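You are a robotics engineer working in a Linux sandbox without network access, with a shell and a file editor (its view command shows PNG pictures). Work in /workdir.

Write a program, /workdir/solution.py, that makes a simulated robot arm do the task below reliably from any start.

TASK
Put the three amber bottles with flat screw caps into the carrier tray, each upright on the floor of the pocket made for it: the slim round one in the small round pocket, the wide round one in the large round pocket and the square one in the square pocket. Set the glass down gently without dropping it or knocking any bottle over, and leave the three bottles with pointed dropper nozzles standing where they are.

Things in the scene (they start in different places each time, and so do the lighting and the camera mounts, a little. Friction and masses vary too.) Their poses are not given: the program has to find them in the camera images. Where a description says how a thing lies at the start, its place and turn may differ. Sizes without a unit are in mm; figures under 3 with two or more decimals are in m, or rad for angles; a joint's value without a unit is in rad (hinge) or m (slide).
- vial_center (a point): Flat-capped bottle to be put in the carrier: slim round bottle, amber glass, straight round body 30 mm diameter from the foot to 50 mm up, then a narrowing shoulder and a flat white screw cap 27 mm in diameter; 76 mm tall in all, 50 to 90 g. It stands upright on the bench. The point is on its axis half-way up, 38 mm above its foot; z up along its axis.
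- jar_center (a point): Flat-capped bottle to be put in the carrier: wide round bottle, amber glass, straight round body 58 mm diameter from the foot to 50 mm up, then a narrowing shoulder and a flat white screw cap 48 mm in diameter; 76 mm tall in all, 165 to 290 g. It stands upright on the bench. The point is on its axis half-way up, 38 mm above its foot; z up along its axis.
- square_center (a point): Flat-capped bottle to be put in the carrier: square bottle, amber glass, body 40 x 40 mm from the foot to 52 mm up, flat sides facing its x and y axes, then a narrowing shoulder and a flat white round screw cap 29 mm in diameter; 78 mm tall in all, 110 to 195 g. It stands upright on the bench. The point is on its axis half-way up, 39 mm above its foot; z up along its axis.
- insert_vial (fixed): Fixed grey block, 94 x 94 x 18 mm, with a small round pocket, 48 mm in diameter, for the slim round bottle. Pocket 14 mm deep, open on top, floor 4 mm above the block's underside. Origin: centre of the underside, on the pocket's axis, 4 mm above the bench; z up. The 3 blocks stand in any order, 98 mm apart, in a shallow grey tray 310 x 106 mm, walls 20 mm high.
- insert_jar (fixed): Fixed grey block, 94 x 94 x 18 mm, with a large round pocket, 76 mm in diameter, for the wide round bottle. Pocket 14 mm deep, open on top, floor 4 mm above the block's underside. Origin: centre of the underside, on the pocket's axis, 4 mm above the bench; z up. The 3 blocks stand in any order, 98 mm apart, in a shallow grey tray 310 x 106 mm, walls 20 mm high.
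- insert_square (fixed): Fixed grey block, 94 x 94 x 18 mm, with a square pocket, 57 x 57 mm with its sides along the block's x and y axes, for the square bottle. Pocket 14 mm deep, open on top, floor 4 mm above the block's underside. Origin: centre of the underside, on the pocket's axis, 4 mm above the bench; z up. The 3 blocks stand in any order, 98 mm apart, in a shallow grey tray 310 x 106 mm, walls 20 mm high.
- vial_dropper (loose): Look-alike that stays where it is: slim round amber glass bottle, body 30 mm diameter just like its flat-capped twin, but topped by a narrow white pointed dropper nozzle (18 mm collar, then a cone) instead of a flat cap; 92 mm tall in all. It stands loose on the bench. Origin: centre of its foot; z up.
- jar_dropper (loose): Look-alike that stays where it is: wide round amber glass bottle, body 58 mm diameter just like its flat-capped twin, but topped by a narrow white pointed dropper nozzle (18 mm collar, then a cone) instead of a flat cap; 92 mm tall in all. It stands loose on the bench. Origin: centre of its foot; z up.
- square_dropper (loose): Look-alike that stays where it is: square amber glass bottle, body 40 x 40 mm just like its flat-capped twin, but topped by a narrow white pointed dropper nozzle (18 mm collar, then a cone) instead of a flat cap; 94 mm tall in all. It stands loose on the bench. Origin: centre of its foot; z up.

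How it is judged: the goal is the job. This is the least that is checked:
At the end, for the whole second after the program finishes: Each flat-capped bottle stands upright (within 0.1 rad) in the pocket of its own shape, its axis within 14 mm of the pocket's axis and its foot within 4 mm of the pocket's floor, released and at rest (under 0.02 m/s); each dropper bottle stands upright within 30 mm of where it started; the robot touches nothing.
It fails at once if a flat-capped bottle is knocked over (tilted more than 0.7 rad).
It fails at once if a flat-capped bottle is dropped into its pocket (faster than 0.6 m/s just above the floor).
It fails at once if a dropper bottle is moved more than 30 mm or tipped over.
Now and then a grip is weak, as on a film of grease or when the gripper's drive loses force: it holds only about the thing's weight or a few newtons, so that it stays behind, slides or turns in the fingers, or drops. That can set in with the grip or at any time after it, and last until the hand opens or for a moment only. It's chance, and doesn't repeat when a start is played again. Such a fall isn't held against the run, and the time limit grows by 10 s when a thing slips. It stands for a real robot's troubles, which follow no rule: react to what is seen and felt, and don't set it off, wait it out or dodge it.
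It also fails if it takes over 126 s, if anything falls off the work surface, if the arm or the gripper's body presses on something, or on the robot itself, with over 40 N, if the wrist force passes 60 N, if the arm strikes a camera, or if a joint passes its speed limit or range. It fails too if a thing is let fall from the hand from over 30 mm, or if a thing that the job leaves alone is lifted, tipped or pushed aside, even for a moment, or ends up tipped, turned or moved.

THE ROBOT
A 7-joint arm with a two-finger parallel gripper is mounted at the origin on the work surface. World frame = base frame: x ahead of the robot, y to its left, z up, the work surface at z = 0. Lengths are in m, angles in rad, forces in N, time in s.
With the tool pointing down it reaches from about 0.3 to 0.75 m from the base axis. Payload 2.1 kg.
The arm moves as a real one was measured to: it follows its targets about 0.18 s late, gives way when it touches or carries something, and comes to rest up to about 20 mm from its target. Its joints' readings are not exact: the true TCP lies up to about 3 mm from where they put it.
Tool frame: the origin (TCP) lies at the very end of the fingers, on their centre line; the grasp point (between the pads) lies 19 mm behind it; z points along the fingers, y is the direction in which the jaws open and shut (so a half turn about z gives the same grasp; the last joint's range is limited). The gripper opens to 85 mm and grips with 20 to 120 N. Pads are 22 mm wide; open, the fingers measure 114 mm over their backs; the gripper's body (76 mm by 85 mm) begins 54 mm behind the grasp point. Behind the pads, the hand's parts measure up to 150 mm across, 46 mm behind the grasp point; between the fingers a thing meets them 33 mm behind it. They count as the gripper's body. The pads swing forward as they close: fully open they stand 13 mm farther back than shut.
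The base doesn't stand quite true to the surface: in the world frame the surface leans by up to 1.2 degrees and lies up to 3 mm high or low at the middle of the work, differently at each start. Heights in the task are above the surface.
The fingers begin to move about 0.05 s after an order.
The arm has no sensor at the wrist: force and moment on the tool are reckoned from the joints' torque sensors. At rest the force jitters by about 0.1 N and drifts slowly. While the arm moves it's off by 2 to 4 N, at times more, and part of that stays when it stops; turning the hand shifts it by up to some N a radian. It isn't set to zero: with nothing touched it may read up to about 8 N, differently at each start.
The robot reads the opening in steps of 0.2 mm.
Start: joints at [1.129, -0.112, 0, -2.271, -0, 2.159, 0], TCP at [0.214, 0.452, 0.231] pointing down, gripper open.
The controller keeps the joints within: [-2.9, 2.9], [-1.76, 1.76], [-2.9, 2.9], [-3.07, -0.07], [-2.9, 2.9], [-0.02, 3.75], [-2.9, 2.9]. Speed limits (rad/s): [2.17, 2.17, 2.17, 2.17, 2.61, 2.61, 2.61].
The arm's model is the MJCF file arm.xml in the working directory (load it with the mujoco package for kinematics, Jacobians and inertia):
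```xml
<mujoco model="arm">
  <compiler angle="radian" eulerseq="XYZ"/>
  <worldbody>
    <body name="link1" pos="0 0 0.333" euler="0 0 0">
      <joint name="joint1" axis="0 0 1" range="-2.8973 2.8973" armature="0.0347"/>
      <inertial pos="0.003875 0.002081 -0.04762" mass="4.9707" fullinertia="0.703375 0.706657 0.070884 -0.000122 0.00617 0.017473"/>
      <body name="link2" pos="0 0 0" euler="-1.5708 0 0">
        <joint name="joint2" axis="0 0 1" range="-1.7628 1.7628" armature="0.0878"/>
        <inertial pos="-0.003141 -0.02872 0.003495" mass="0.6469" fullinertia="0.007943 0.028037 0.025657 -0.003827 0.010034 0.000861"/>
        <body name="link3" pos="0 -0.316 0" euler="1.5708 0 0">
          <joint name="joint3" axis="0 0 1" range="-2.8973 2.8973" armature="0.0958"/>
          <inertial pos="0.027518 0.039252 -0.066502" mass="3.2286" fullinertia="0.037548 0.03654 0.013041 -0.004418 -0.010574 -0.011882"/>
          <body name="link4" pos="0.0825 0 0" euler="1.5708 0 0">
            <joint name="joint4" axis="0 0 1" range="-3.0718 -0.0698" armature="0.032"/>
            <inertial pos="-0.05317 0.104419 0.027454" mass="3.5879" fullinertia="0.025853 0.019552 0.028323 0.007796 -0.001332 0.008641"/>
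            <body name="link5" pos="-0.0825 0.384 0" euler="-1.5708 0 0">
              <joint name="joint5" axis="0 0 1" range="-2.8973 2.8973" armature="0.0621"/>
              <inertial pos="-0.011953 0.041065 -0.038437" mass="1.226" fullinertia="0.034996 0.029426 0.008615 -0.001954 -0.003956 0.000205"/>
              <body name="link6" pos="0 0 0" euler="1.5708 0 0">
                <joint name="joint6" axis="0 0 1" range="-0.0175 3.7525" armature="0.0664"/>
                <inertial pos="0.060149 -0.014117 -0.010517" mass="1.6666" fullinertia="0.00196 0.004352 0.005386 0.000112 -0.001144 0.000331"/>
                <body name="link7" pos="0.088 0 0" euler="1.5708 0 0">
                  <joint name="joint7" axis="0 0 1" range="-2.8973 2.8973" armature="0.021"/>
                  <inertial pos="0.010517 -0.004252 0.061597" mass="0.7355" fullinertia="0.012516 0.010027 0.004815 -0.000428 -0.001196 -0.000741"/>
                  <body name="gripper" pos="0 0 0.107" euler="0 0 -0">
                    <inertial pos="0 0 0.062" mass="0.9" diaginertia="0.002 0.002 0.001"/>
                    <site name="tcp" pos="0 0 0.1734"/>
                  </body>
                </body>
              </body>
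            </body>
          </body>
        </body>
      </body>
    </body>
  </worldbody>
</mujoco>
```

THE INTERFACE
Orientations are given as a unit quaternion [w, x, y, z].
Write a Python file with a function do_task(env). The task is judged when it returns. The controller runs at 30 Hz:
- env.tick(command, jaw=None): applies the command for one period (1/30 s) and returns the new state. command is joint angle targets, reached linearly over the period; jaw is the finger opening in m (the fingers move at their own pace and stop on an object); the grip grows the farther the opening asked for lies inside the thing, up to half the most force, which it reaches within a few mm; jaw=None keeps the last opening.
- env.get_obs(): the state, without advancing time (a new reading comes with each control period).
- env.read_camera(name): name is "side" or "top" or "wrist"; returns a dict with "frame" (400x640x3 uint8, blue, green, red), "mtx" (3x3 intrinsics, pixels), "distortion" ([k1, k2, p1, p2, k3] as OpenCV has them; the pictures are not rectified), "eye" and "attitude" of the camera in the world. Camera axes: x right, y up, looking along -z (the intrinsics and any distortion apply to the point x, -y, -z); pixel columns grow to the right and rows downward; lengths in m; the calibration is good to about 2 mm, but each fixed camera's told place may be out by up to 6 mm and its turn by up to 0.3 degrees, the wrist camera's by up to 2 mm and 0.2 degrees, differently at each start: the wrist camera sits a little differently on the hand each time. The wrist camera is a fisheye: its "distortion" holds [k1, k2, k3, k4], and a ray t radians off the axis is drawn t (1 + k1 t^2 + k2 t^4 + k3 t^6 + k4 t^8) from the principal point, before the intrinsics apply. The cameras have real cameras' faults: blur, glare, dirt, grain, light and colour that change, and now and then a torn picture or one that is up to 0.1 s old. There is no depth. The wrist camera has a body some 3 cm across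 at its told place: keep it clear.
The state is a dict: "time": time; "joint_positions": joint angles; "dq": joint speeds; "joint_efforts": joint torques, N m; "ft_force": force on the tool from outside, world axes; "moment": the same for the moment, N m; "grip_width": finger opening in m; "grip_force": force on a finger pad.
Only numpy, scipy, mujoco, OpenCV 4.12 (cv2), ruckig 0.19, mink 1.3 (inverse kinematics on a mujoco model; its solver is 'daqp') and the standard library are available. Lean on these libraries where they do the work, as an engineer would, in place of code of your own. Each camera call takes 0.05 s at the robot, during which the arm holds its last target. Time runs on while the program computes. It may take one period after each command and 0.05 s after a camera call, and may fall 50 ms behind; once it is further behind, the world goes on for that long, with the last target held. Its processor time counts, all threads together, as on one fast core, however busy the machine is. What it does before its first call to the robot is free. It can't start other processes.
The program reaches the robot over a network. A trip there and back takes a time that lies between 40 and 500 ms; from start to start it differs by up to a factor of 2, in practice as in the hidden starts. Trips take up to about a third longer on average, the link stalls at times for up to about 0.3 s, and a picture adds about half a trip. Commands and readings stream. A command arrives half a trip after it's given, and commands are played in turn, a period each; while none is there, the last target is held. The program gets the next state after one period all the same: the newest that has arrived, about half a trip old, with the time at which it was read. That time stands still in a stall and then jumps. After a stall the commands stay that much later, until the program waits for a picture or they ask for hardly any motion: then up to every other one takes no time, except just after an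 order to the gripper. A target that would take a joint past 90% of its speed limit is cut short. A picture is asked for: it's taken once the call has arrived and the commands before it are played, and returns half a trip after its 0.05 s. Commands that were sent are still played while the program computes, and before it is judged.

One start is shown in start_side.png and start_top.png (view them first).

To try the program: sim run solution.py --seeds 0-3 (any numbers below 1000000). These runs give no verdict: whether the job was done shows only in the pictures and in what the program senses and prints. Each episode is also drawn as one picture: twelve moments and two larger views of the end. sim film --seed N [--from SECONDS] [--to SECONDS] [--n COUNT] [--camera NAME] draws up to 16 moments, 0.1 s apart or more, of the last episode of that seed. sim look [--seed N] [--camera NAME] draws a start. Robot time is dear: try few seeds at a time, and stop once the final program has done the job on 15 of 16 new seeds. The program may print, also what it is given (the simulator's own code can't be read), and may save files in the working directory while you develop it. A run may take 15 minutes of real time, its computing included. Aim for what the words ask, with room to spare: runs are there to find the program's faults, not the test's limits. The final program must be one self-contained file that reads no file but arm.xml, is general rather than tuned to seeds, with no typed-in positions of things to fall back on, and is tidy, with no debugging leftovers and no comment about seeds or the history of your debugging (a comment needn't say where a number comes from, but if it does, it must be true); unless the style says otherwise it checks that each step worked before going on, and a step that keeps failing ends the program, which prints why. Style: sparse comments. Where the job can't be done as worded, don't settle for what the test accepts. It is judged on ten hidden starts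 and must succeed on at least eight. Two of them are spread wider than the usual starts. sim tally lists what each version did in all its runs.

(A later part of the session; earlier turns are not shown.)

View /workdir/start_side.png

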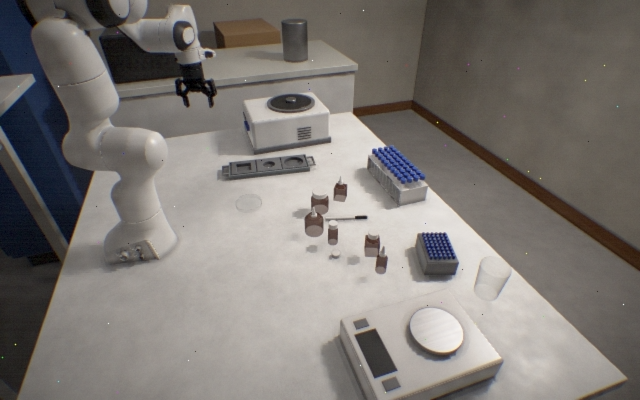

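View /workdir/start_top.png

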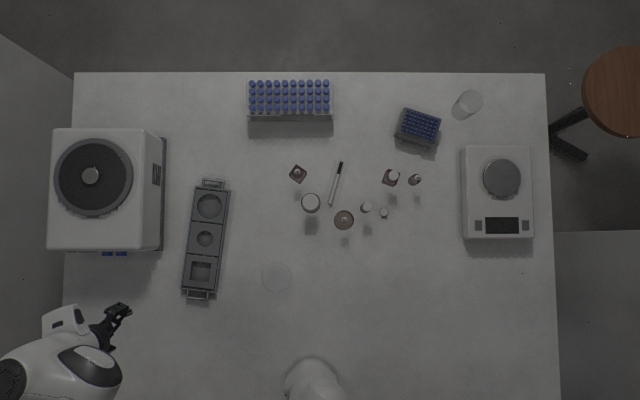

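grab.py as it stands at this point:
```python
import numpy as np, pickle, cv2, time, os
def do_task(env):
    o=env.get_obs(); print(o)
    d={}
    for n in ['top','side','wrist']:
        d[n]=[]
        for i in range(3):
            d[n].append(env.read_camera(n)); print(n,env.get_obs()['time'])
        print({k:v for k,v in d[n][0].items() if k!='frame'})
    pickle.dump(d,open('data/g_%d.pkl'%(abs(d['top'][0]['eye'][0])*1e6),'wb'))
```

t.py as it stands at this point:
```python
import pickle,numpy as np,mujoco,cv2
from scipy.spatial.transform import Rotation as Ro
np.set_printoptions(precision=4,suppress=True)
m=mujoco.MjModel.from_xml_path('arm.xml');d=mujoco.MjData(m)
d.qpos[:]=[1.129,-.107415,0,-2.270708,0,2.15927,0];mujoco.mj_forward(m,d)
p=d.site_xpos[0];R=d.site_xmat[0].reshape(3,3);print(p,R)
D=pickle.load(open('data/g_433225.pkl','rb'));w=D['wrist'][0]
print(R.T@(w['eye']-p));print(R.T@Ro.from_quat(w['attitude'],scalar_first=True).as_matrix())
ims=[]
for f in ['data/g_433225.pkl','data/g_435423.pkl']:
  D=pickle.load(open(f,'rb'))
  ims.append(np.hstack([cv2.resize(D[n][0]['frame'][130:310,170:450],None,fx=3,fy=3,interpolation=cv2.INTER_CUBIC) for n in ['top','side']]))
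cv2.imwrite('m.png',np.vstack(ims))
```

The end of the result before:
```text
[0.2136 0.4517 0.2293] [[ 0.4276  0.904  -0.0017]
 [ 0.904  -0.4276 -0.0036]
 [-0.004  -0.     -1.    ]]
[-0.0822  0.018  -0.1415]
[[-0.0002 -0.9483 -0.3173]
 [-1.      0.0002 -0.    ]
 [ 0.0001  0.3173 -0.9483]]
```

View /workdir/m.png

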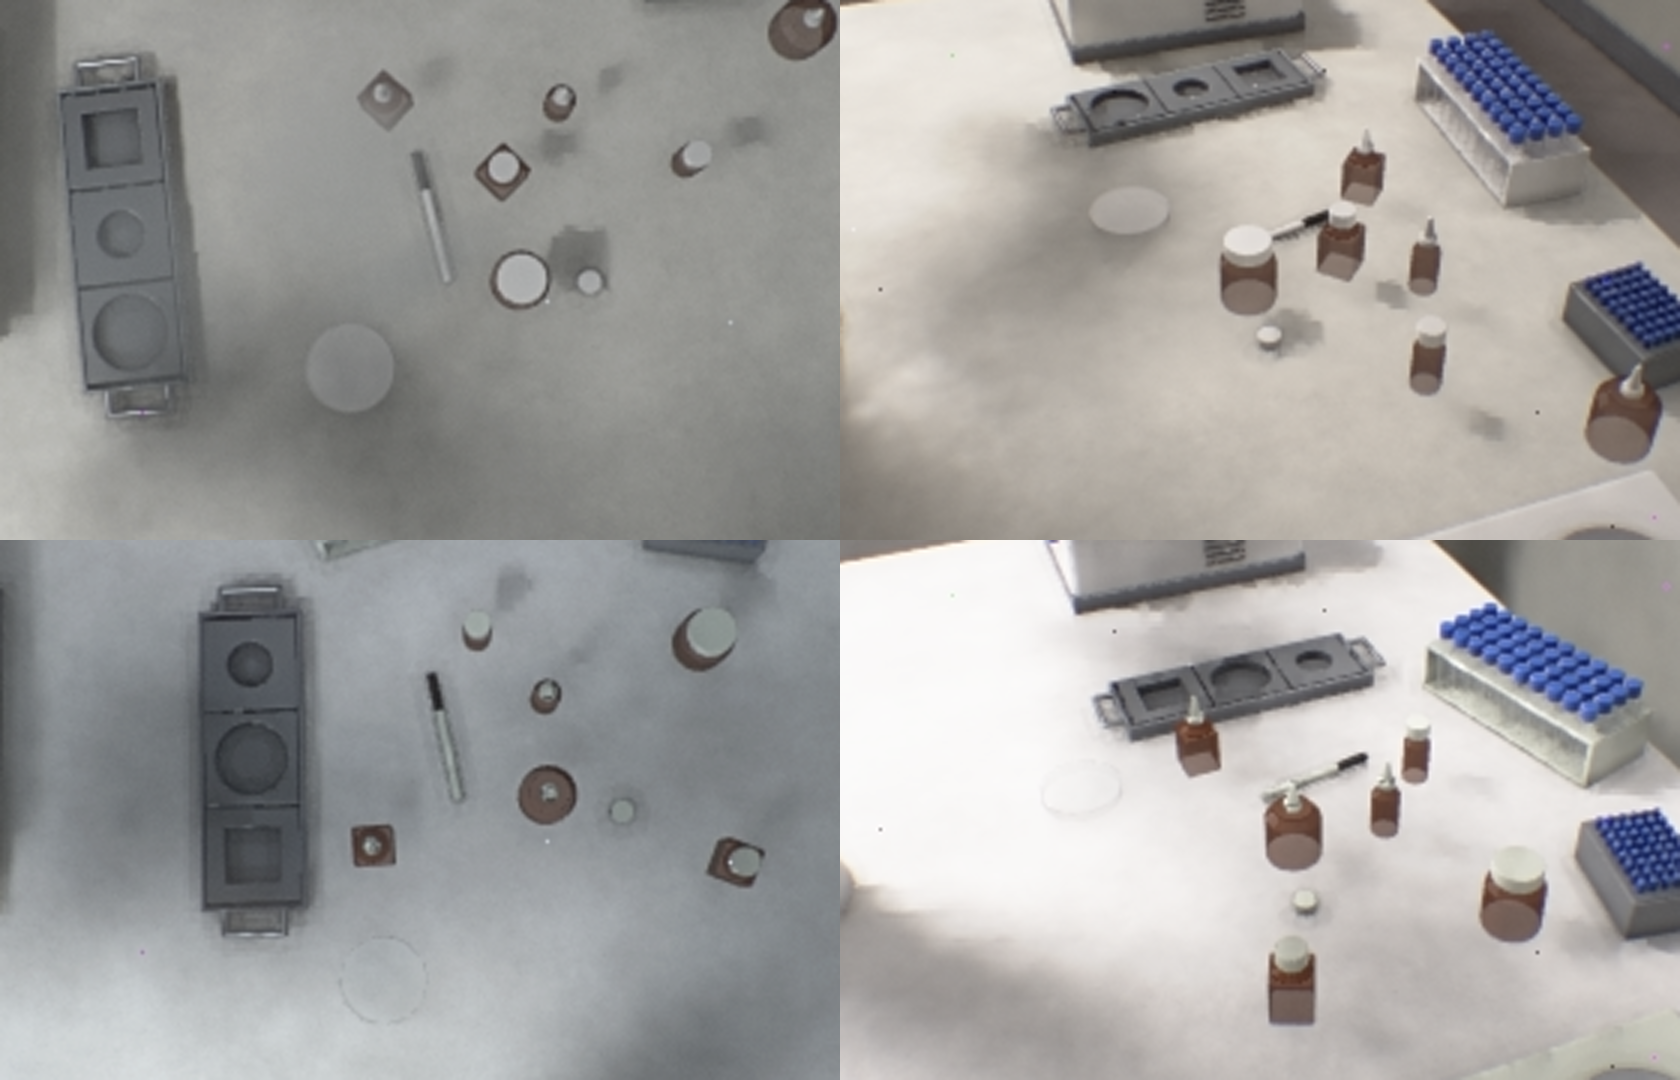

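```bash
cd /workdir; cat > grab.py <<'E'
import numpy as np, pickle, cv2, time, mujoco, mink
from scipy.spatial.transform import Rotation as Ro
np.set_printoptions(precision=4,suppress=True)
M=mujoco.MjModel.from_xml_path('arm.xml');D=mujoco.MjData(M)
def fk(q):
    D.qpos[:]=q;mujoco.mj_kinematics(M,D);return D.site_xpos[0].copy(),D.site_xmat[0].reshape(3,3).copy()
def down(yaw): return Ro.from_euler('xz',[np.pi,yaw]).as_matrix()
def do_task(env):
    o=env.get_obs(); q=np.array([1.129,-.112,0,-2.271,0,2.159,0])
    cfg=mink.Configuration(M,q);ft=mink.FrameTask('tcp','site',1,.5);pt=mink.PostureTask(M,[0,0,.01,0,0,0,0]);pt.set_target(q)
    cur=np.r_[fk(q)[0],1.129];log=[];pics=[]
    def snap(n):
        c=env.read_camera(n);c['name']=n;c['q']=env.get_obs()['joint_positions'];pics.append(c)
    def move(g,T):
        nonlocal cur
        g=np.array(g);n=int(T*30)
        for i in range(1,n+25):
            s=min(i/n,1);s=s**3*(10-15*s+6*s*s);x=cur+(g-cur)*s
            ft.set_target(mink.SE3.from_rotation_and_translation(mink.SO3.from_matrix(down(x[3])),x[:3]))
            for k in range(3):cfg.integrate_inplace(mink.solve_ik(cfg,[ft,pt],1,'daqp',1e-8),1)
            o=env.tick(cfg.q);log.append((cfg.q.copy(),x,o))
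        cur=g;print(o['time'],fk(o['joint_positions'])[0]-g[:3],o['joint_positions']-cfg.q,o['ft_force'])
    for n in ['top','side','top','side']:snap(n)
    for g in [(.36,.27,.24,.3),(.47,.25,.2,0),(.42,.02,.22,0),(.40,-.2,.22,0),(.53,-.2,.2,0),(.53,-.02,.2,0),(.48,-.1,.14,-1.2)]:
        move(g,1.4);snap('wrist')
    pickle.dump((pics,log),open('data/s_%d.pkl'%(abs(pics[0]['eye'][0])*1e6),'wb'));print(pics[0]['eye'])
E
sim run grab.py --seeds 0-5; ls data
```

```text
seed 0: ran (19.55 s)
  peaks (forces smoothed over 0.04 s; joint_speed as a share of its limit): {'wrist_N': 1.43, 'joint_speed': 0.48}
  printed:
    3.1333 [ 0.0062  0.0041 -0.0065] [ 0.0033  0.0323 -0.0047  0.0151  0.      0.0147 -0.0223] [ 5.7396  0.3941 -4.5574]
    5.5917 [-0.0063 -0.0023 -0.0045] [ 0.0065 -0.0072 -0.0047 -0.0199  0.      0.0048 -0.0204] [ 3.6875 -2.5594 -3.985 ]
    8.05 [ 0.0063  0.0023 -0.006 ] [ 0.0088  0.0295 -0.0046  0.011   0.      0.0179  0.0219] [ 8.6195 -0.727  -4.6635]
    10.5167 [-0.0043  0.0054 -0.0043] [ 0.0107 -0.0148 -0.0047 -0.0273  0.      0.0148  0.0231] [ 5.1408 -1.6794 -2.0744]
    12.9833 [-0.0046 -0.0001 -0.0052] [-0.0029 -0.0095 -0.0001 -0.0285  0.      0.0251 -0.0233] [ 5.2749 -0.293  -3.4354]
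    15.4417 [ 0.0044  0.0006 -0.0065] [-0.0022  0.029   0.0037  0.021   0.     -0.0041 -0.0206] [ 5.8549 -3.0151 -3.6601]
    17.9 [ 0.0029  0.0013 -0.0068] [ 0.0038  0.0306 -0.      0.0229  0.     -0.0112 -0.0192] [ 2.6825 -8.8681 -5.7578]
    [ 0.4332 -0.0539  1.195 ]
seed 1: ran (18.9 s)
  peaks (forces smoothed over 0.04 s; joint_speed as a share of its limit): {'wrist_N': 1.41, 'joint_speed': 0.5}
  printed:
    2.925 [ 0.0062  0.0041 -0.0065] [ 0.0033  0.0323 -0.0047  0.0151  0.      0.0147 -0.0223] [-4.1194 -0.4702 -1.7958]
    5.3333 [-0.0063 -0.0023 -0.0045] [ 0.0065 -0.0072 -0.0047 -0.0199  0.      0.0048 -0.0204] [-4.5741 -2.4864  0.3223]
    7.7417 [ 0.0064  0.0025 -0.0061] [ 0.0092  0.0298 -0.0047  0.0111  0.      0.0181  0.0221] [-3.7626 -3.1555 -0.3156]
    10.1333 [-0.0045  0.0047 -0.0044] [ 0.0091 -0.0144 -0.0047 -0.0272  0.      0.015   0.0221] [-4.2229 -1.68    0.3354]
    12.5333 [-0.0045 -0.0001 -0.0052] [-0.0028 -0.0092 -0.0001 -0.0282  0.      0.025  -0.0232] [-4.1898 -3.8876 -0.6394]
    14.9417 [ 0.0044  0.0007 -0.0065] [-0.002   0.029   0.0036  0.0211  0.     -0.0041 -0.0205] [-4.3901 -2.8863 -1.103 ]
    17.3417 [ 0.0029  0.0014 -0.0067] [ 0.004   0.0307 -0.0001  0.023   0.     -0.0112 -0.0191] [-6.4345  1.2722 -0.2579]
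    [ 0.4354 -0.0287  1.2149]
seed 2: ran (19.67 s)
  peaks (forces smoothed over 0.04 s; joint_speed as a share of its limit): {'wrist_N': 1.42, 'joint_speed': 0.5}
  printed:
    3.1833 [ 0.0062  0.0041 -0.0065] [ 0.0033  0.0323 -0.0047  0.0151  0.      0.0147 -0.0223] [-0.5044 -0.9923 -3.2109]
    5.6583 [-0.0063 -0.0023 -0.0045] [ 0.0065 -0.0072 -0.0047 -0.0199  0.      0.0048 -0.0204] [-2.5624 -1.6524 -2.4192]
    8.1417 [ 0.0063  0.0023 -0.006 ] [ 0.0088  0.0295 -0.0046  0.011   0.      0.0179  0.0219] [-1.5874 -1.2782 -3.7965]
    10.6083 [-0.0046  0.0047 -0.0044] [ 0.009  -0.0145 -0.0046 -0.0271  0.      0.0148  0.0221] [-1.3524 -1.8364 -4.4343]
    13.0833 [-0.0045 -0.0001 -0.0052] [-0.0028 -0.0092 -0.0001 -0.0282  0.      0.025  -0.0232] [-2.559  -2.6615 -3.3744]
    15.55 [ 0.0044  0.0007 -0.0065] [-0.0022  0.029   0.0037  0.021   0.     -0.0041 -0.0206] [-1.6064 -1.2328 -2.4411]
    18.025 [ 0.0027  0.0012 -0.0068] [ 0.004   0.0305 -0.0004  0.0227  0.     -0.0113 -0.0194] [-1.8572 -0.6457 -3.2705]
    [ 0.4224 -0.03    1.2181]
seed 3: ran (19.35 s)
  peaks (forces smoothed over 0.04 s; joint_speed as a share of its limit): {'wrist_N': 1.4, 'joint_speed': 0.5}
  printed:
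    3.05 [ 0.0061  0.0042 -0.0065] [ 0.0036  0.0323 -0.0047  0.0151  0.      0.0147 -0.0222] [ 0.9187 -0.8297 -0.9201]
    5.4917 [-0.0063 -0.0023 -0.0045] [ 0.0065 -0.0072 -0.0047 -0.0199  0.      0.0048 -0.0204] [ 0.5078 -0.3197 -0.6606]
    7.9333 [ 0.0063  0.0023 -0.006 ] [ 0.0088  0.0295 -0.0047  0.011   0.      0.0179  0.0219] [ 1.4523 -1.3319 -0.4101]
    10.3833 [-0.0046  0.0047 -0.0044] [ 0.009  -0.0145 -0.0046 -0.0271  0.      0.0148  0.0221] [ 0.786  -0.467   1.0596]
    12.8333 [-0.0045 -0.0001 -0.0052] [-0.0028 -0.0092 -0.0001 -0.0282  0.      0.025  -0.0232] [ 0.345  -0.8499 -0.4351]
    15.2917 [ 0.0044  0.0006 -0.0065] [-0.0022  0.029   0.0037  0.021   0.     -0.0041 -0.0206] [-0.8903 -1.1632 -0.781 ]
    17.7417 [ 0.0029  0.0014 -0.0067] [ 0.0041  0.0307 -0.0001  0.023   0.     -0.0112 -0.0191] [1.5405 0.5108 1.3512]
    [ 0.4156 -0.0369  1.2157]
seed 4: ran (19.84 s)
  peaks (forces smoothed over 0.04 s; joint_speed as a share of its limit): {'wrist_N': 1.42, 'joint_speed': 0.5}
  printed:
    3.2417 [ 0.0062  0.0041 -0.0065] [ 0.0033  0.0323 -0.0047  0.0151  0.      0.0147 -0.0223] [-4.9639  3.5137  0.0642]
    5.7417 [-0.0063 -0.0023 -0.0045] [ 0.0065 -0.0072 -0.0047 -0.0199  0.      0.0048 -0.0205] [-3.5282  3.0943 -0.555 ]
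    8.225 [ 0.0063  0.0023 -0.006 ] [ 0.0088  0.0295 -0.0046  0.011   0.      0.0179  0.0219] [-1.1571  4.2538 -2.9481]
    10.7083 [-0.0046  0.0047 -0.0044] [ 0.009  -0.0145 -0.0046 -0.0271  0.      0.0148  0.0221] [-4.618   3.858   0.4118]
    13.2 [-0.0045 -0.0001 -0.0052] [-0.0028 -0.0092 -0.0001 -0.0283  0.      0.0251 -0.0232] [-4.2343  3.0026 -0.0026]
    15.6833 [ 0.0044  0.0006 -0.0065] [-0.0022  0.029   0.0037  0.021   0.     -0.0041 -0.0206] [-2.0027 -0.5159 -0.8731]
    18.1917 [ 0.0029  0.0014 -0.0067] [ 0.004   0.0307 -0.0001  0.023   0.     -0.0112 -0.0191] [ 1.2171  5.1274 -0.2195]
    [ 0.4307 -0.0389  1.221 ]
seed 5: ran (18.87 s)
  peaks (forces smoothed over 0.04 s; joint_speed as a share of its limit): {'wrist_N': 1.41, 'joint_speed': 0.5}
  printed:
    2.9 [ 0.0062  0.0041 -0.0065] [ 0.0033  0.0323 -0.0047  0.0151  0.      0.0147 -0.0223] [ 1.108  -1.7345  0.8202]
    5.2917 [-0.0062 -0.0023 -0.0046] [ 0.0064 -0.0071 -0.0047 -0.0198  0.      0.0048 -0.0205] [ 2.69   -3.5332 -0.2344]
    7.7083 [ 0.0063  0.0023 -0.006 ] [ 0.0088  0.0295 -0.0047  0.011   0.      0.0179  0.0219] [ 2.2013 -4.0056 -1.6161]
    10.1167 [-0.0046  0.0047 -0.0044] [ 0.009  -0.0145 -0.0046 -0.0271  0.      0.0148  0.0221] [ 2.895  -2.8496  0.375 ]
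    12.5167 [-0.0045 -0.0001 -0.0052] [-0.0028 -0.0092 -0.0001 -0.0282  0.      0.025  -0.0232] [ 1.6116 -2.9324 -1.2852]
    14.925 [ 0.0044  0.0007 -0.0065] [-0.0022  0.029   0.0037  0.021   0.     -0.0041 -0.0206] [ 2.9557 -3.8749 -1.2036]
    17.3333 [ 0.0029  0.0014 -0.0067] [ 0.004   0.0307 -0.0001  0.023   0.     -0.0112 -0.0192] [ 1.8467 -5.9446  1.3483]
    [ 0.4257 -0.0389  1.2038]
seed 0 drawn, picture: /workdir/pics/film_8_0.png
seed 1 drawn, picture: /workdir/pics/film_8_1.png
seed 2 drawn, picture: /workdir/pics/film_8_2.png
seed 3 drawn, picture: /workdir/pics/film_8_3.png
seed 4 drawn, picture: /workdir/pics/film_8_4.png
seed 5 drawn, picture: /workdir/pics/film_8_5.png
6 run
g_433225.pkl
g_435423.pkl
s_415594.pkl
s_422449.pkl
s_425705.pkl
s_430694.pkl
s_433225.pkl
s_435423.pkl
```

```bash
cd /workdir; python -c "import matplotlib; print(1)"; cat > t.py <<'E'
import pickle,numpy as np,cv2,glob
for k,f in enumerate(['433225','435423']):
  P,L=pickle.load(open(f'data/s_{f}.pkl','rb'))
  ims=[p['frame'] for p in P[2:]]
  cv2.imwrite(f'm{k}.png',np.vstack([np.hstack(ims[i:i+3]) for i in (0,3,6)]))
np.set_printoptions(precision=3,suppress=True,linewidth=200)
for c,x,o in L[:200:2]: print('%.3f'%o['time'],c,o['joint_positions']-c,o['ft_force'].round(1))
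E
python t.py
```

View /workdir/m0.png

View /workdir/m1.png

```text
0.767 [ 1.129 -0.112 -0.    -2.271 -0.     2.159  0.   ] [ 0.     0.005  0.     0.     0.     0.    -0.   ] [-0.4 -3.2 -0.8]
0.825 [ 1.128 -0.113 -0.    -2.272 -0.     2.159  0.001] [ 0.001  0.006  0.     0.001  0.     0.    -0.001] [-0.5 -3.3 -0.9]
0.900 [ 1.123 -0.116 -0.    -2.276 -0.     2.159  0.006] [ 0.006  0.009  0.     0.005  0.     0.    -0.006] [-0.4 -3.2 -0.8]
0.958 [ 1.114 -0.123 -0.    -2.282 -0.     2.159  0.014] [ 0.015  0.015  0.     0.012  0.    -0.    -0.014] [-0.5 -3.  -0.8]
1.025 [ 1.099 -0.133 -0.    -2.293 -0.     2.16   0.028] [ 0.03   0.025  0.     0.022  0.    -0.001 -0.028] [-0.6 -3.2 -0.9]
1.092 [ 1.079 -0.146 -0.    -2.306 -0.     2.16   0.046] [ 0.05   0.039  0.     0.036  0.    -0.001 -0.046] [-0.7 -3.1 -0.6]
1.167 [ 1.053 -0.162 -0.    -2.323 -0.     2.16   0.069] [ 0.074  0.055  0.     0.052  0.    -0.001 -0.069] [-0.8 -2.  -0.2]
1.233 [ 1.02  -0.18  -0.    -2.34  -0.     2.16   0.096] [ 0.1    0.073  0.     0.068  0.    -0.001 -0.09 ] [-2.1 -0.9  0.5]
1.300 [ 0.983 -0.199 -0.    -2.358 -0.     2.159  0.125] [ 0.124  0.091  0.     0.083  0.     0.    -0.108] [-2.  -0.3  1.5]
1.367 [ 0.943 -0.217 -0.    -2.374 -0.     2.158  0.155] [ 0.145  0.106  0.     0.093  0.     0.001 -0.123] [-2.2 -0.8  1. ]
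1.425 [ 0.899 -0.233 -0.    -2.389 -0.     2.156  0.185] [ 0.166  0.116 -0.     0.1    0.     0.003 -0.137] [-1.3  0.1 -1.3]
1.500 [ 0.855 -0.246 -0.    -2.4   -0.     2.154  0.214] [ 0.175  0.118 -0.     0.097  0.     0.005 -0.141] [-1.3 -1.2 -0.9]
1.567 [ 0.812 -0.256 -0.    -2.409 -0.     2.152  0.242] [ 0.181  0.113 -0.001  0.091  0.     0.007 -0.144] [-0.7 -0.9 -1.8]
1.625 [ 0.771 -0.264 -0.    -2.414 -0.     2.15   0.267] [ 0.185  0.106 -0.001  0.083  0.     0.009 -0.147] [-1.2 -1.8 -0.4]
1.700 [ 0.735 -0.268 -0.    -2.417 -0.     2.149  0.289] [ 0.172  0.091 -0.002  0.068  0.     0.011 -0.14 ] [-1.3 -2.6 -0.9]
1.758 [ 0.704 -0.271 -0.    -2.418 -0.     2.147  0.307] [ 0.163  0.079 -0.003  0.056  0.     0.012 -0.135] [-2.3 -3.2 -0.9]
1.833 [ 0.68  -0.272 -0.    -2.418 -0.     2.146  0.322] [ 0.138  0.064 -0.004  0.043  0.     0.013 -0.122] [-3.2 -3.5 -0.7]
1.892 [ 0.662 -0.272 -0.    -2.417 -0.     2.145  0.332] [ 0.119  0.053 -0.004  0.033  0.     0.014 -0.112] [-1.3 -3.7 -0.2]
1.958 [ 0.651 -0.272 -0.    -2.417 -0.     2.145  0.339] [ 0.093  0.044 -0.004  0.026  0.     0.014 -0.097] [-2.  -2.4 -0.2]
2.033 [ 0.645 -0.272 -0.    -2.416 -0.     2.145  0.342] [ 0.063  0.038 -0.005  0.02   0.     0.015 -0.079] [-1. -2. -1.]
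2.092 [ 0.644 -0.272 -0.    -2.416 -0.     2.145  0.343] [ 0.042  0.034 -0.005  0.017  0.     0.015 -0.066] [-2.2 -3.3 -2.5]
2.167 [ 0.643 -0.272  0.    -2.416 -0.     2.145  0.344] [ 0.021  0.033 -0.005  0.016  0.     0.015 -0.052] [-3.7 -2.9 -2.9]
2.233 [ 0.643 -0.272  0.    -2.416 -0.     2.145  0.344] [ 0.01   0.032 -0.005  0.015  0.     0.015 -0.042] [-1.6 -3.3 -1.2]
2.292 [ 0.643 -0.272  0.    -2.416 -0.     2.145  0.344] [ 0.005  0.032 -0.005  0.015  0.     0.015 -0.036] [-2.5 -1.4 -1.3]
2.367 [ 0.643 -0.272 -0.    -2.416 -0.     2.145  0.344] [ 0.003  0.032 -0.005  0.015  0.     0.015 -0.03 ] [-3.2 -1.5 -1.7]
2.425 [ 0.643 -0.272 -0.    -2.416 -0.     2.145  0.344] [ 0.003  0.032 -0.005  0.015  0.     0.015 -0.027] [-3.3 -0.8 -1.5]
2.500 [ 0.643 -0.272 -0.    -2.416 -0.     2.145  0.344] [ 0.003  0.032 -0.005  0.015  0.     0.015 -0.024] [-3.7 -0.8 -1.7]
2.558 [ 0.643 -0.272 -0.    -2.416 -0.     2.145  0.344] [ 0.003  0.032 -0.005  0.015  0.     0.015 -0.023] [-3.8 -0.6 -1.7]
2.633 [ 0.643 -0.272 -0.    -2.416 -0.     2.145  0.344] [ 0.003  0.032 -0.005  0.015  0.     0.015 -0.023] [-3.8 -0.6 -1.8]
2.700 [ 0.643 -0.272  0.    -2.416 -0.     2.145  0.344] [ 0.003  0.032 -0.005  0.015  0.     0.015 -0.023] [-3.9 -0.5 -1.7]
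2.767 [ 0.643 -0.272  0.    -2.416 -0.     2.145  0.344] [ 0.003  0.032 -0.005  0.015  0.     0.015 -0.022] [-4.  -0.6 -1.8]
2.833 [ 0.643 -0.272 -0.    -2.416 -0.     2.145  0.344] [ 0.003  0.032 -0.005  0.015  0.     0.015 -0.022] [-4.  -0.3 -1.9]
2.892 [ 0.643 -0.272  0.    -2.416 -0.     2.145  0.344] [ 0.003  0.032 -0.005  0.015  0.     0.015 -0.022] [-4.1 -0.5 -1.7]
3.167 [ 0.643 -0.272 -0.    -2.416 -0.     2.145  0.344] [ 0.003  0.032 -0.005  0.015  0.     0.015 -0.022] [-4.2 -0.5 -1.7]
3.233 [ 0.643 -0.271 -0.    -2.416 -0.     2.145  0.344] [ 0.004  0.031 -0.005  0.015  0.     0.014 -0.023] [-4.  -0.4 -1.8]
3.292 [ 0.641 -0.268  0.    -2.414 -0.     2.146  0.345] [ 0.006  0.028 -0.005  0.013  0.     0.013 -0.024] [-4.  -0.3 -1.8]
3.367 [ 0.637 -0.262  0.    -2.41  -0.     2.149  0.348] [ 0.01   0.022 -0.005  0.009  0.     0.011 -0.026] [-4.2 -0.3 -1.6]
3.425 [ 0.631 -0.252  0.    -2.404 -0.     2.152  0.352] [ 0.016  0.013 -0.005  0.003  0.     0.007 -0.03 ] [-4.2 -0.2 -1.7]
3.492 [ 0.623 -0.239  0.    -2.396 -0.     2.157  0.358] [ 0.024 -0.001 -0.005 -0.005  0.     0.002 -0.035] [-3.9 -0.4 -1.8]
3.567 [ 0.612 -0.222  0.    -2.385 -0.     2.163  0.365] [ 0.034 -0.018 -0.005 -0.016  0.    -0.004 -0.039] [-3.7  0.1 -2.1]
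3.633 [ 0.6   -0.202  0.    -2.372 -0.     2.17   0.374] [ 0.044 -0.038 -0.005 -0.029  0.    -0.011 -0.045] [-3.4 -0.4 -2.4]
3.700 [ 0.587 -0.179  0.    -2.356 -0.     2.178  0.385] [ 0.053 -0.061 -0.005 -0.045  0.    -0.018 -0.051] [-3.9 -0.5 -3.1]
3.758 [ 0.574 -0.154  0.    -2.339 -0.     2.185  0.397] [ 0.061 -0.085 -0.005 -0.062  0.    -0.026 -0.058] [-4.1  0.7 -3.5]
3.825 [ 0.56  -0.128  0.    -2.32  -0.     2.192  0.41 ] [ 0.065 -0.107 -0.005 -0.081  0.    -0.03  -0.064] [-4.3 -0.1 -3.3]
3.892 [ 0.546 -0.102 -0.    -2.301 -0.     2.199  0.423] [ 0.067 -0.125 -0.005 -0.098  0.    -0.03  -0.07 ] [-4.8 -1.9  1.2]
3.958 [ 0.534 -0.077 -0.    -2.281 -0.     2.205  0.436] [ 0.066 -0.136 -0.005 -0.11   0.    -0.027 -0.074] [-4.8 -2.6  0.3]
4.025 [ 0.522 -0.053 -0.    -2.263 -0.     2.21   0.448] [ 0.063 -0.141 -0.005 -0.118  0.    -0.023 -0.076] [-6.5 -2.8 -1.2]
4.092 [ 0.512 -0.032 -0.    -2.246 -0.     2.213  0.46 ] [ 0.059 -0.138 -0.005 -0.12   0.    -0.018 -0.076] [-3.7 -1.8 -2.8]
4.167 [ 0.504 -0.015 -0.    -2.231 -0.     2.216  0.469] [ 0.051 -0.126 -0.005 -0.114  0.    -0.012 -0.072] [-4.6 -2.2 -0.2]
4.233 [ 0.498 -0.001 -0.    -2.219 -0.     2.218  0.477] [ 0.045 -0.113 -0.005 -0.106  0.    -0.008 -0.068] [-3.9 -3.1 -1.7]
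4.283 [ 0.493  0.009 -0.    -2.21  -0.     2.22   0.483] [ 0.04  -0.103 -0.005 -0.1    0.    -0.005 -0.065] [-5.4 -1.3 -0.3]
4.367 [ 0.491  0.016 -0.    -2.205 -0.     2.221  0.486] [ 0.03  -0.078 -0.005 -0.082  0.    -0.    -0.055] [-5.6 -2.1 -1.9]
4.425 [ 0.489  0.019 -0.    -2.202 -0.     2.221  0.488] [ 0.023 -0.062 -0.005 -0.069  0.     0.002 -0.048] [-4.9 -4.5 -1.4]
4.492 [ 0.489  0.02  -0.    -2.201 -0.     2.221  0.489] [ 0.017 -0.044 -0.005 -0.055  0.     0.004 -0.04 ] [-3.3 -3.9 -1.3]
4.558 [ 0.489  0.02   0.    -2.201 -0.     2.221  0.489] [ 0.012 -0.029 -0.005 -0.042  0.     0.005 -0.034] [-3.8 -2.1 -1.7]
4.633 [ 0.489  0.02   0.    -2.201 -0.     2.221  0.489] [ 0.008 -0.018 -0.005 -0.032  0.     0.005 -0.028] [-4.7 -3.2 -0.2]
4.692 [ 0.489  0.02  -0.    -2.201 -0.     2.221  0.489] [ 0.007 -0.012 -0.005 -0.026  0.     0.005 -0.026] [-5.  -2.7 -0.4]
4.767 [ 0.489  0.02  -0.    -2.201 -0.     2.221  0.489] [ 0.006 -0.008 -0.005 -0.022  0.     0.005 -0.023] [-5.  -1.8 -0.2]
4.833 [ 0.489  0.02  -0.    -2.201 -0.     2.221  0.489] [ 0.006 -0.007 -0.005 -0.021  0.     0.005 -0.022] [-4.5 -2.2  0.3]
4.892 [ 0.489  0.02   0.    -2.201 -0.     2.221  0.489] [ 0.006 -0.007 -0.005 -0.021  0.     0.005 -0.021] [-4.5 -2.6  0.5]
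4.958 [ 0.489  0.02   0.    -2.201 -0.     2.221  0.489] [ 0.006 -0.007 -0.005 -0.02   0.     0.005 -0.021] [-4.8 -2.9  0.1]
5.033 [ 0.489  0.02   0.    -2.201 -0.     2.221  0.489] [ 0.006 -0.007 -0.005 -0.02   0.     0.005 -0.021] [-4.5 -2.9  0.2]
5.092 [ 0.489  0.02  -0.    -2.201 -0.     2.221  0.489] [ 0.006 -0.007 -0.005 -0.02   0.     0.005 -0.021] [-4.7 -3.   0.2]
5.167 [ 0.489  0.02   0.    -2.201 -0.     2.221  0.489] [ 0.006 -0.007 -0.005 -0.02   0.     0.005 -0.02 ] [-4.6 -2.7  0.3]
5.233 [ 0.489  0.02   0.    -2.201 -0.     2.221  0.489] [ 0.006 -0.007 -0.005 -0.02   0.     0.005 -0.02 ] [-4.5 -2.6  0.5]
5.300 [ 0.489  0.02   0.    -2.201 -0.     2.221  0.489] [ 0.006 -0.007 -0.005 -0.02   0.     0.005 -0.02 ] [-4.4 -2.8  0.4]
5.575 [ 0.489  0.02  -0.    -2.201 -0.     2.221  0.489] [ 0.007 -0.007 -0.005 -0.02   0.     0.005 -0.02 ] [-4.6 -2.8  0.6]
5.633 [ 0.488  0.019 -0.    -2.203 -0.     2.221  0.488] [ 0.008 -0.006 -0.005 -0.018  0.     0.005 -0.019] [-4.5 -2.7  0.6]
5.700 [ 0.484  0.014 -0.    -2.208 -0.     2.222  0.484] [ 0.011 -0.001 -0.005 -0.013  0.     0.004 -0.016] [-4.6 -2.8  0.6]
5.775 [ 0.477  0.004 -0.    -2.219 -0.     2.223  0.477] [ 0.019  0.009 -0.005 -0.002  0.     0.003 -0.008] [-4.8 -2.7  0.7]
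5.842 [ 0.465 -0.011 -0.    -2.236 -0.     2.225  0.465] [ 0.03   0.024 -0.005  0.015  0.     0.001  0.004] [-4.6 -2.9  0.7]
5.900 [ 0.448 -0.032 -0.    -2.258 -0.     2.226  0.448] [ 0.047  0.045 -0.005  0.037  0.    -0.     0.02 ] [-5.1 -2.1  0.6]
5.967 [ 0.426 -0.058 -0.    -2.286 -0.     2.228  0.426] [ 0.066  0.07  -0.005  0.065  0.    -0.002  0.042] [-6.  -1.4  0.5]
6.033 [ 0.4   -0.087 -0.    -2.316 -0.     2.229  0.4  ] [ 0.088  0.1   -0.005  0.095  0.    -0.003  0.069] [-5.1 -1.6  0.8]
6.108 [ 0.368 -0.12  -0.    -2.349 -0.     2.229  0.368] [ 0.108  0.131 -0.005  0.125  0.    -0.003  0.1  ] [-4.3  0.2 -1.5]
6.175 [ 0.333 -0.154 -0.    -2.382 -0.     2.228  0.333] [ 0.128  0.158 -0.005  0.149  0.    -0.002  0.128] [-4.8 -0.3 -1. ]
6.242 [ 0.295 -0.187 -0.    -2.413 -0.     2.226  0.295] [ 0.145  0.178 -0.005  0.164  0.     0.     0.15 ] [-4.   0.3 -0.3]
6.308 [ 0.254 -0.219 -0.    -2.441 -0.     2.222  0.254] [ 0.158  0.189 -0.005  0.169  0.     0.004  0.165] [-4.1 -0.4 -1.9]
6.367 [ 0.214 -0.248 -0.    -2.466 -0.     2.218  0.214] [ 0.17   0.195 -0.005  0.17   0.     0.008  0.178] [-3.1 -1.7 -2.3]
6.433 [ 0.175 -0.273 -0.    -2.486 -0.     2.213  0.176] [ 0.172  0.19  -0.005  0.161  0.     0.013  0.181] [-2.7  0.3 -2.2]
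6.500 [ 0.14  -0.294 -0.    -2.503 -0.     2.209  0.14 ] [ 0.167  0.177 -0.005  0.146  0.     0.017  0.178] [-2.3 -2.5 -0.6]
6.567 [ 0.109 -0.31  -0.    -2.515 -0.     2.205  0.109] [ 0.156  0.159 -0.005  0.127  0.     0.021  0.168] [-2.4 -0.7 -1.6]
6.633 [ 0.085 -0.322 -0.    -2.524 -0.     2.202  0.085] [ 0.139  0.138 -0.005  0.106  0.     0.024  0.152] [-1.8 -1.6 -0.4]
6.708 [ 0.067 -0.33  -0.    -2.529 -0.     2.199  0.067] [ 0.113  0.113 -0.005  0.083  0.     0.024  0.126] [-5.2 -2.  -0.4]
6.775 [ 0.055 -0.335 -0.    -2.533 -0.     2.198  0.055] [ 0.089  0.092 -0.005  0.065  0.     0.023  0.103] [-3.4 -2.3 -0.4]
6.842 [ 0.049 -0.338 -0.    -2.534 -0.     2.197  0.049] [ 0.066  0.073 -0.005  0.05   0.     0.021  0.08 ] [-3.5 -1.  -2.4]
6.908 [ 0.048 -0.338 -0.    -2.535 -0.     2.197  0.048] [ 0.044  0.058 -0.005  0.036  0.     0.019  0.059] [-3.5 -2.7 -1.7]
6.967 [ 0.048 -0.338  0.    -2.535 -0.     2.197  0.048] [ 0.029  0.047 -0.005  0.027  0.     0.019  0.043] [-1.7 -2.1  0. ]
7.042 [ 0.048 -0.338 -0.    -2.535 -0.     2.197  0.048] [ 0.016  0.037 -0.005  0.019  0.     0.018  0.03 ] [-2.  -3.1 -1.4]
7.108 [ 0.048 -0.338 -0.    -2.535 -0.     2.197  0.048] [ 0.01   0.032 -0.005  0.015  0.     0.018  0.024] [-3.5 -3.2 -0.9]
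7.175 [ 0.048 -0.338  0.    -2.535 -0.     2.197  0.048] [ 0.009  0.03  -0.005  0.013  0.     0.018  0.022] [-3.7 -3.  -0.9]
7.233 [ 0.048 -0.338 -0.    -2.535 -0.     2.197  0.048] [ 0.009  0.03  -0.005  0.012  0.     0.018  0.022] [-3.5 -3.2 -0.7]
7.308 [ 0.048 -0.338  0.    -2.535 -0.     2.197  0.048] [ 0.009  0.03  -0.005  0.011  0.     0.018  0.022] [-3.8 -3.  -0.4]
7.375 [ 0.048 -0.338 -0.    -2.535 -0.     2.197  0.048] [ 0.009  0.03  -0.005  0.011  0.     0.018  0.022] [-3.9 -3.3 -0.3]
7.442 [ 0.048 -0.338  0.    -2.535 -0.     2.197  0.048] [ 0.009  0.03  -0.005  0.011  0.     0.018  0.022] [-4.  -3.3 -0.3]
7.508 [ 0.048 -0.338  0.    -2.535 -0.     2.197  0.048] [ 0.009  0.03  -0.005  0.011  0.     0.018  0.022] [-4.  -3.3 -0.3]
7.575 [ 0.048 -0.338 -0.    -2.535 -0.     2.197  0.048] [ 0.009  0.03  -0.005  0.011  0.     0.018  0.022] [-3.9 -3.3 -0.3]
7.642 [ 0.048 -0.338  0.    -2.535 -0.     2.197  0.048] [ 0.009  0.03  -0.005  0.011  0.     0.018  0.022] [-3.9 -3.3 -0.4]
7.708 [ 0.048 -0.338  0.    -2.535 -0.     2.197  0.048] [ 0.009  0.03  -0.005  0.011  0.     0.018  0.022] [-3.8 -3.1 -0.4]
7.975 [ 0.048 -0.338 -0.    -2.535 -0.     2.197  0.048] [ 0.009  0.03  -0.005  0.011  0.     0.018  0.022] [-3.7 -3.3 -0.4]
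Traceback (most recent call last):
  File "<string>", line 1, in <module>
    import matplotlib; print(1)
    ^^^^^^^^^^^^^^^^^
ModuleNotFoundError: No module named 'matplotlib'
```

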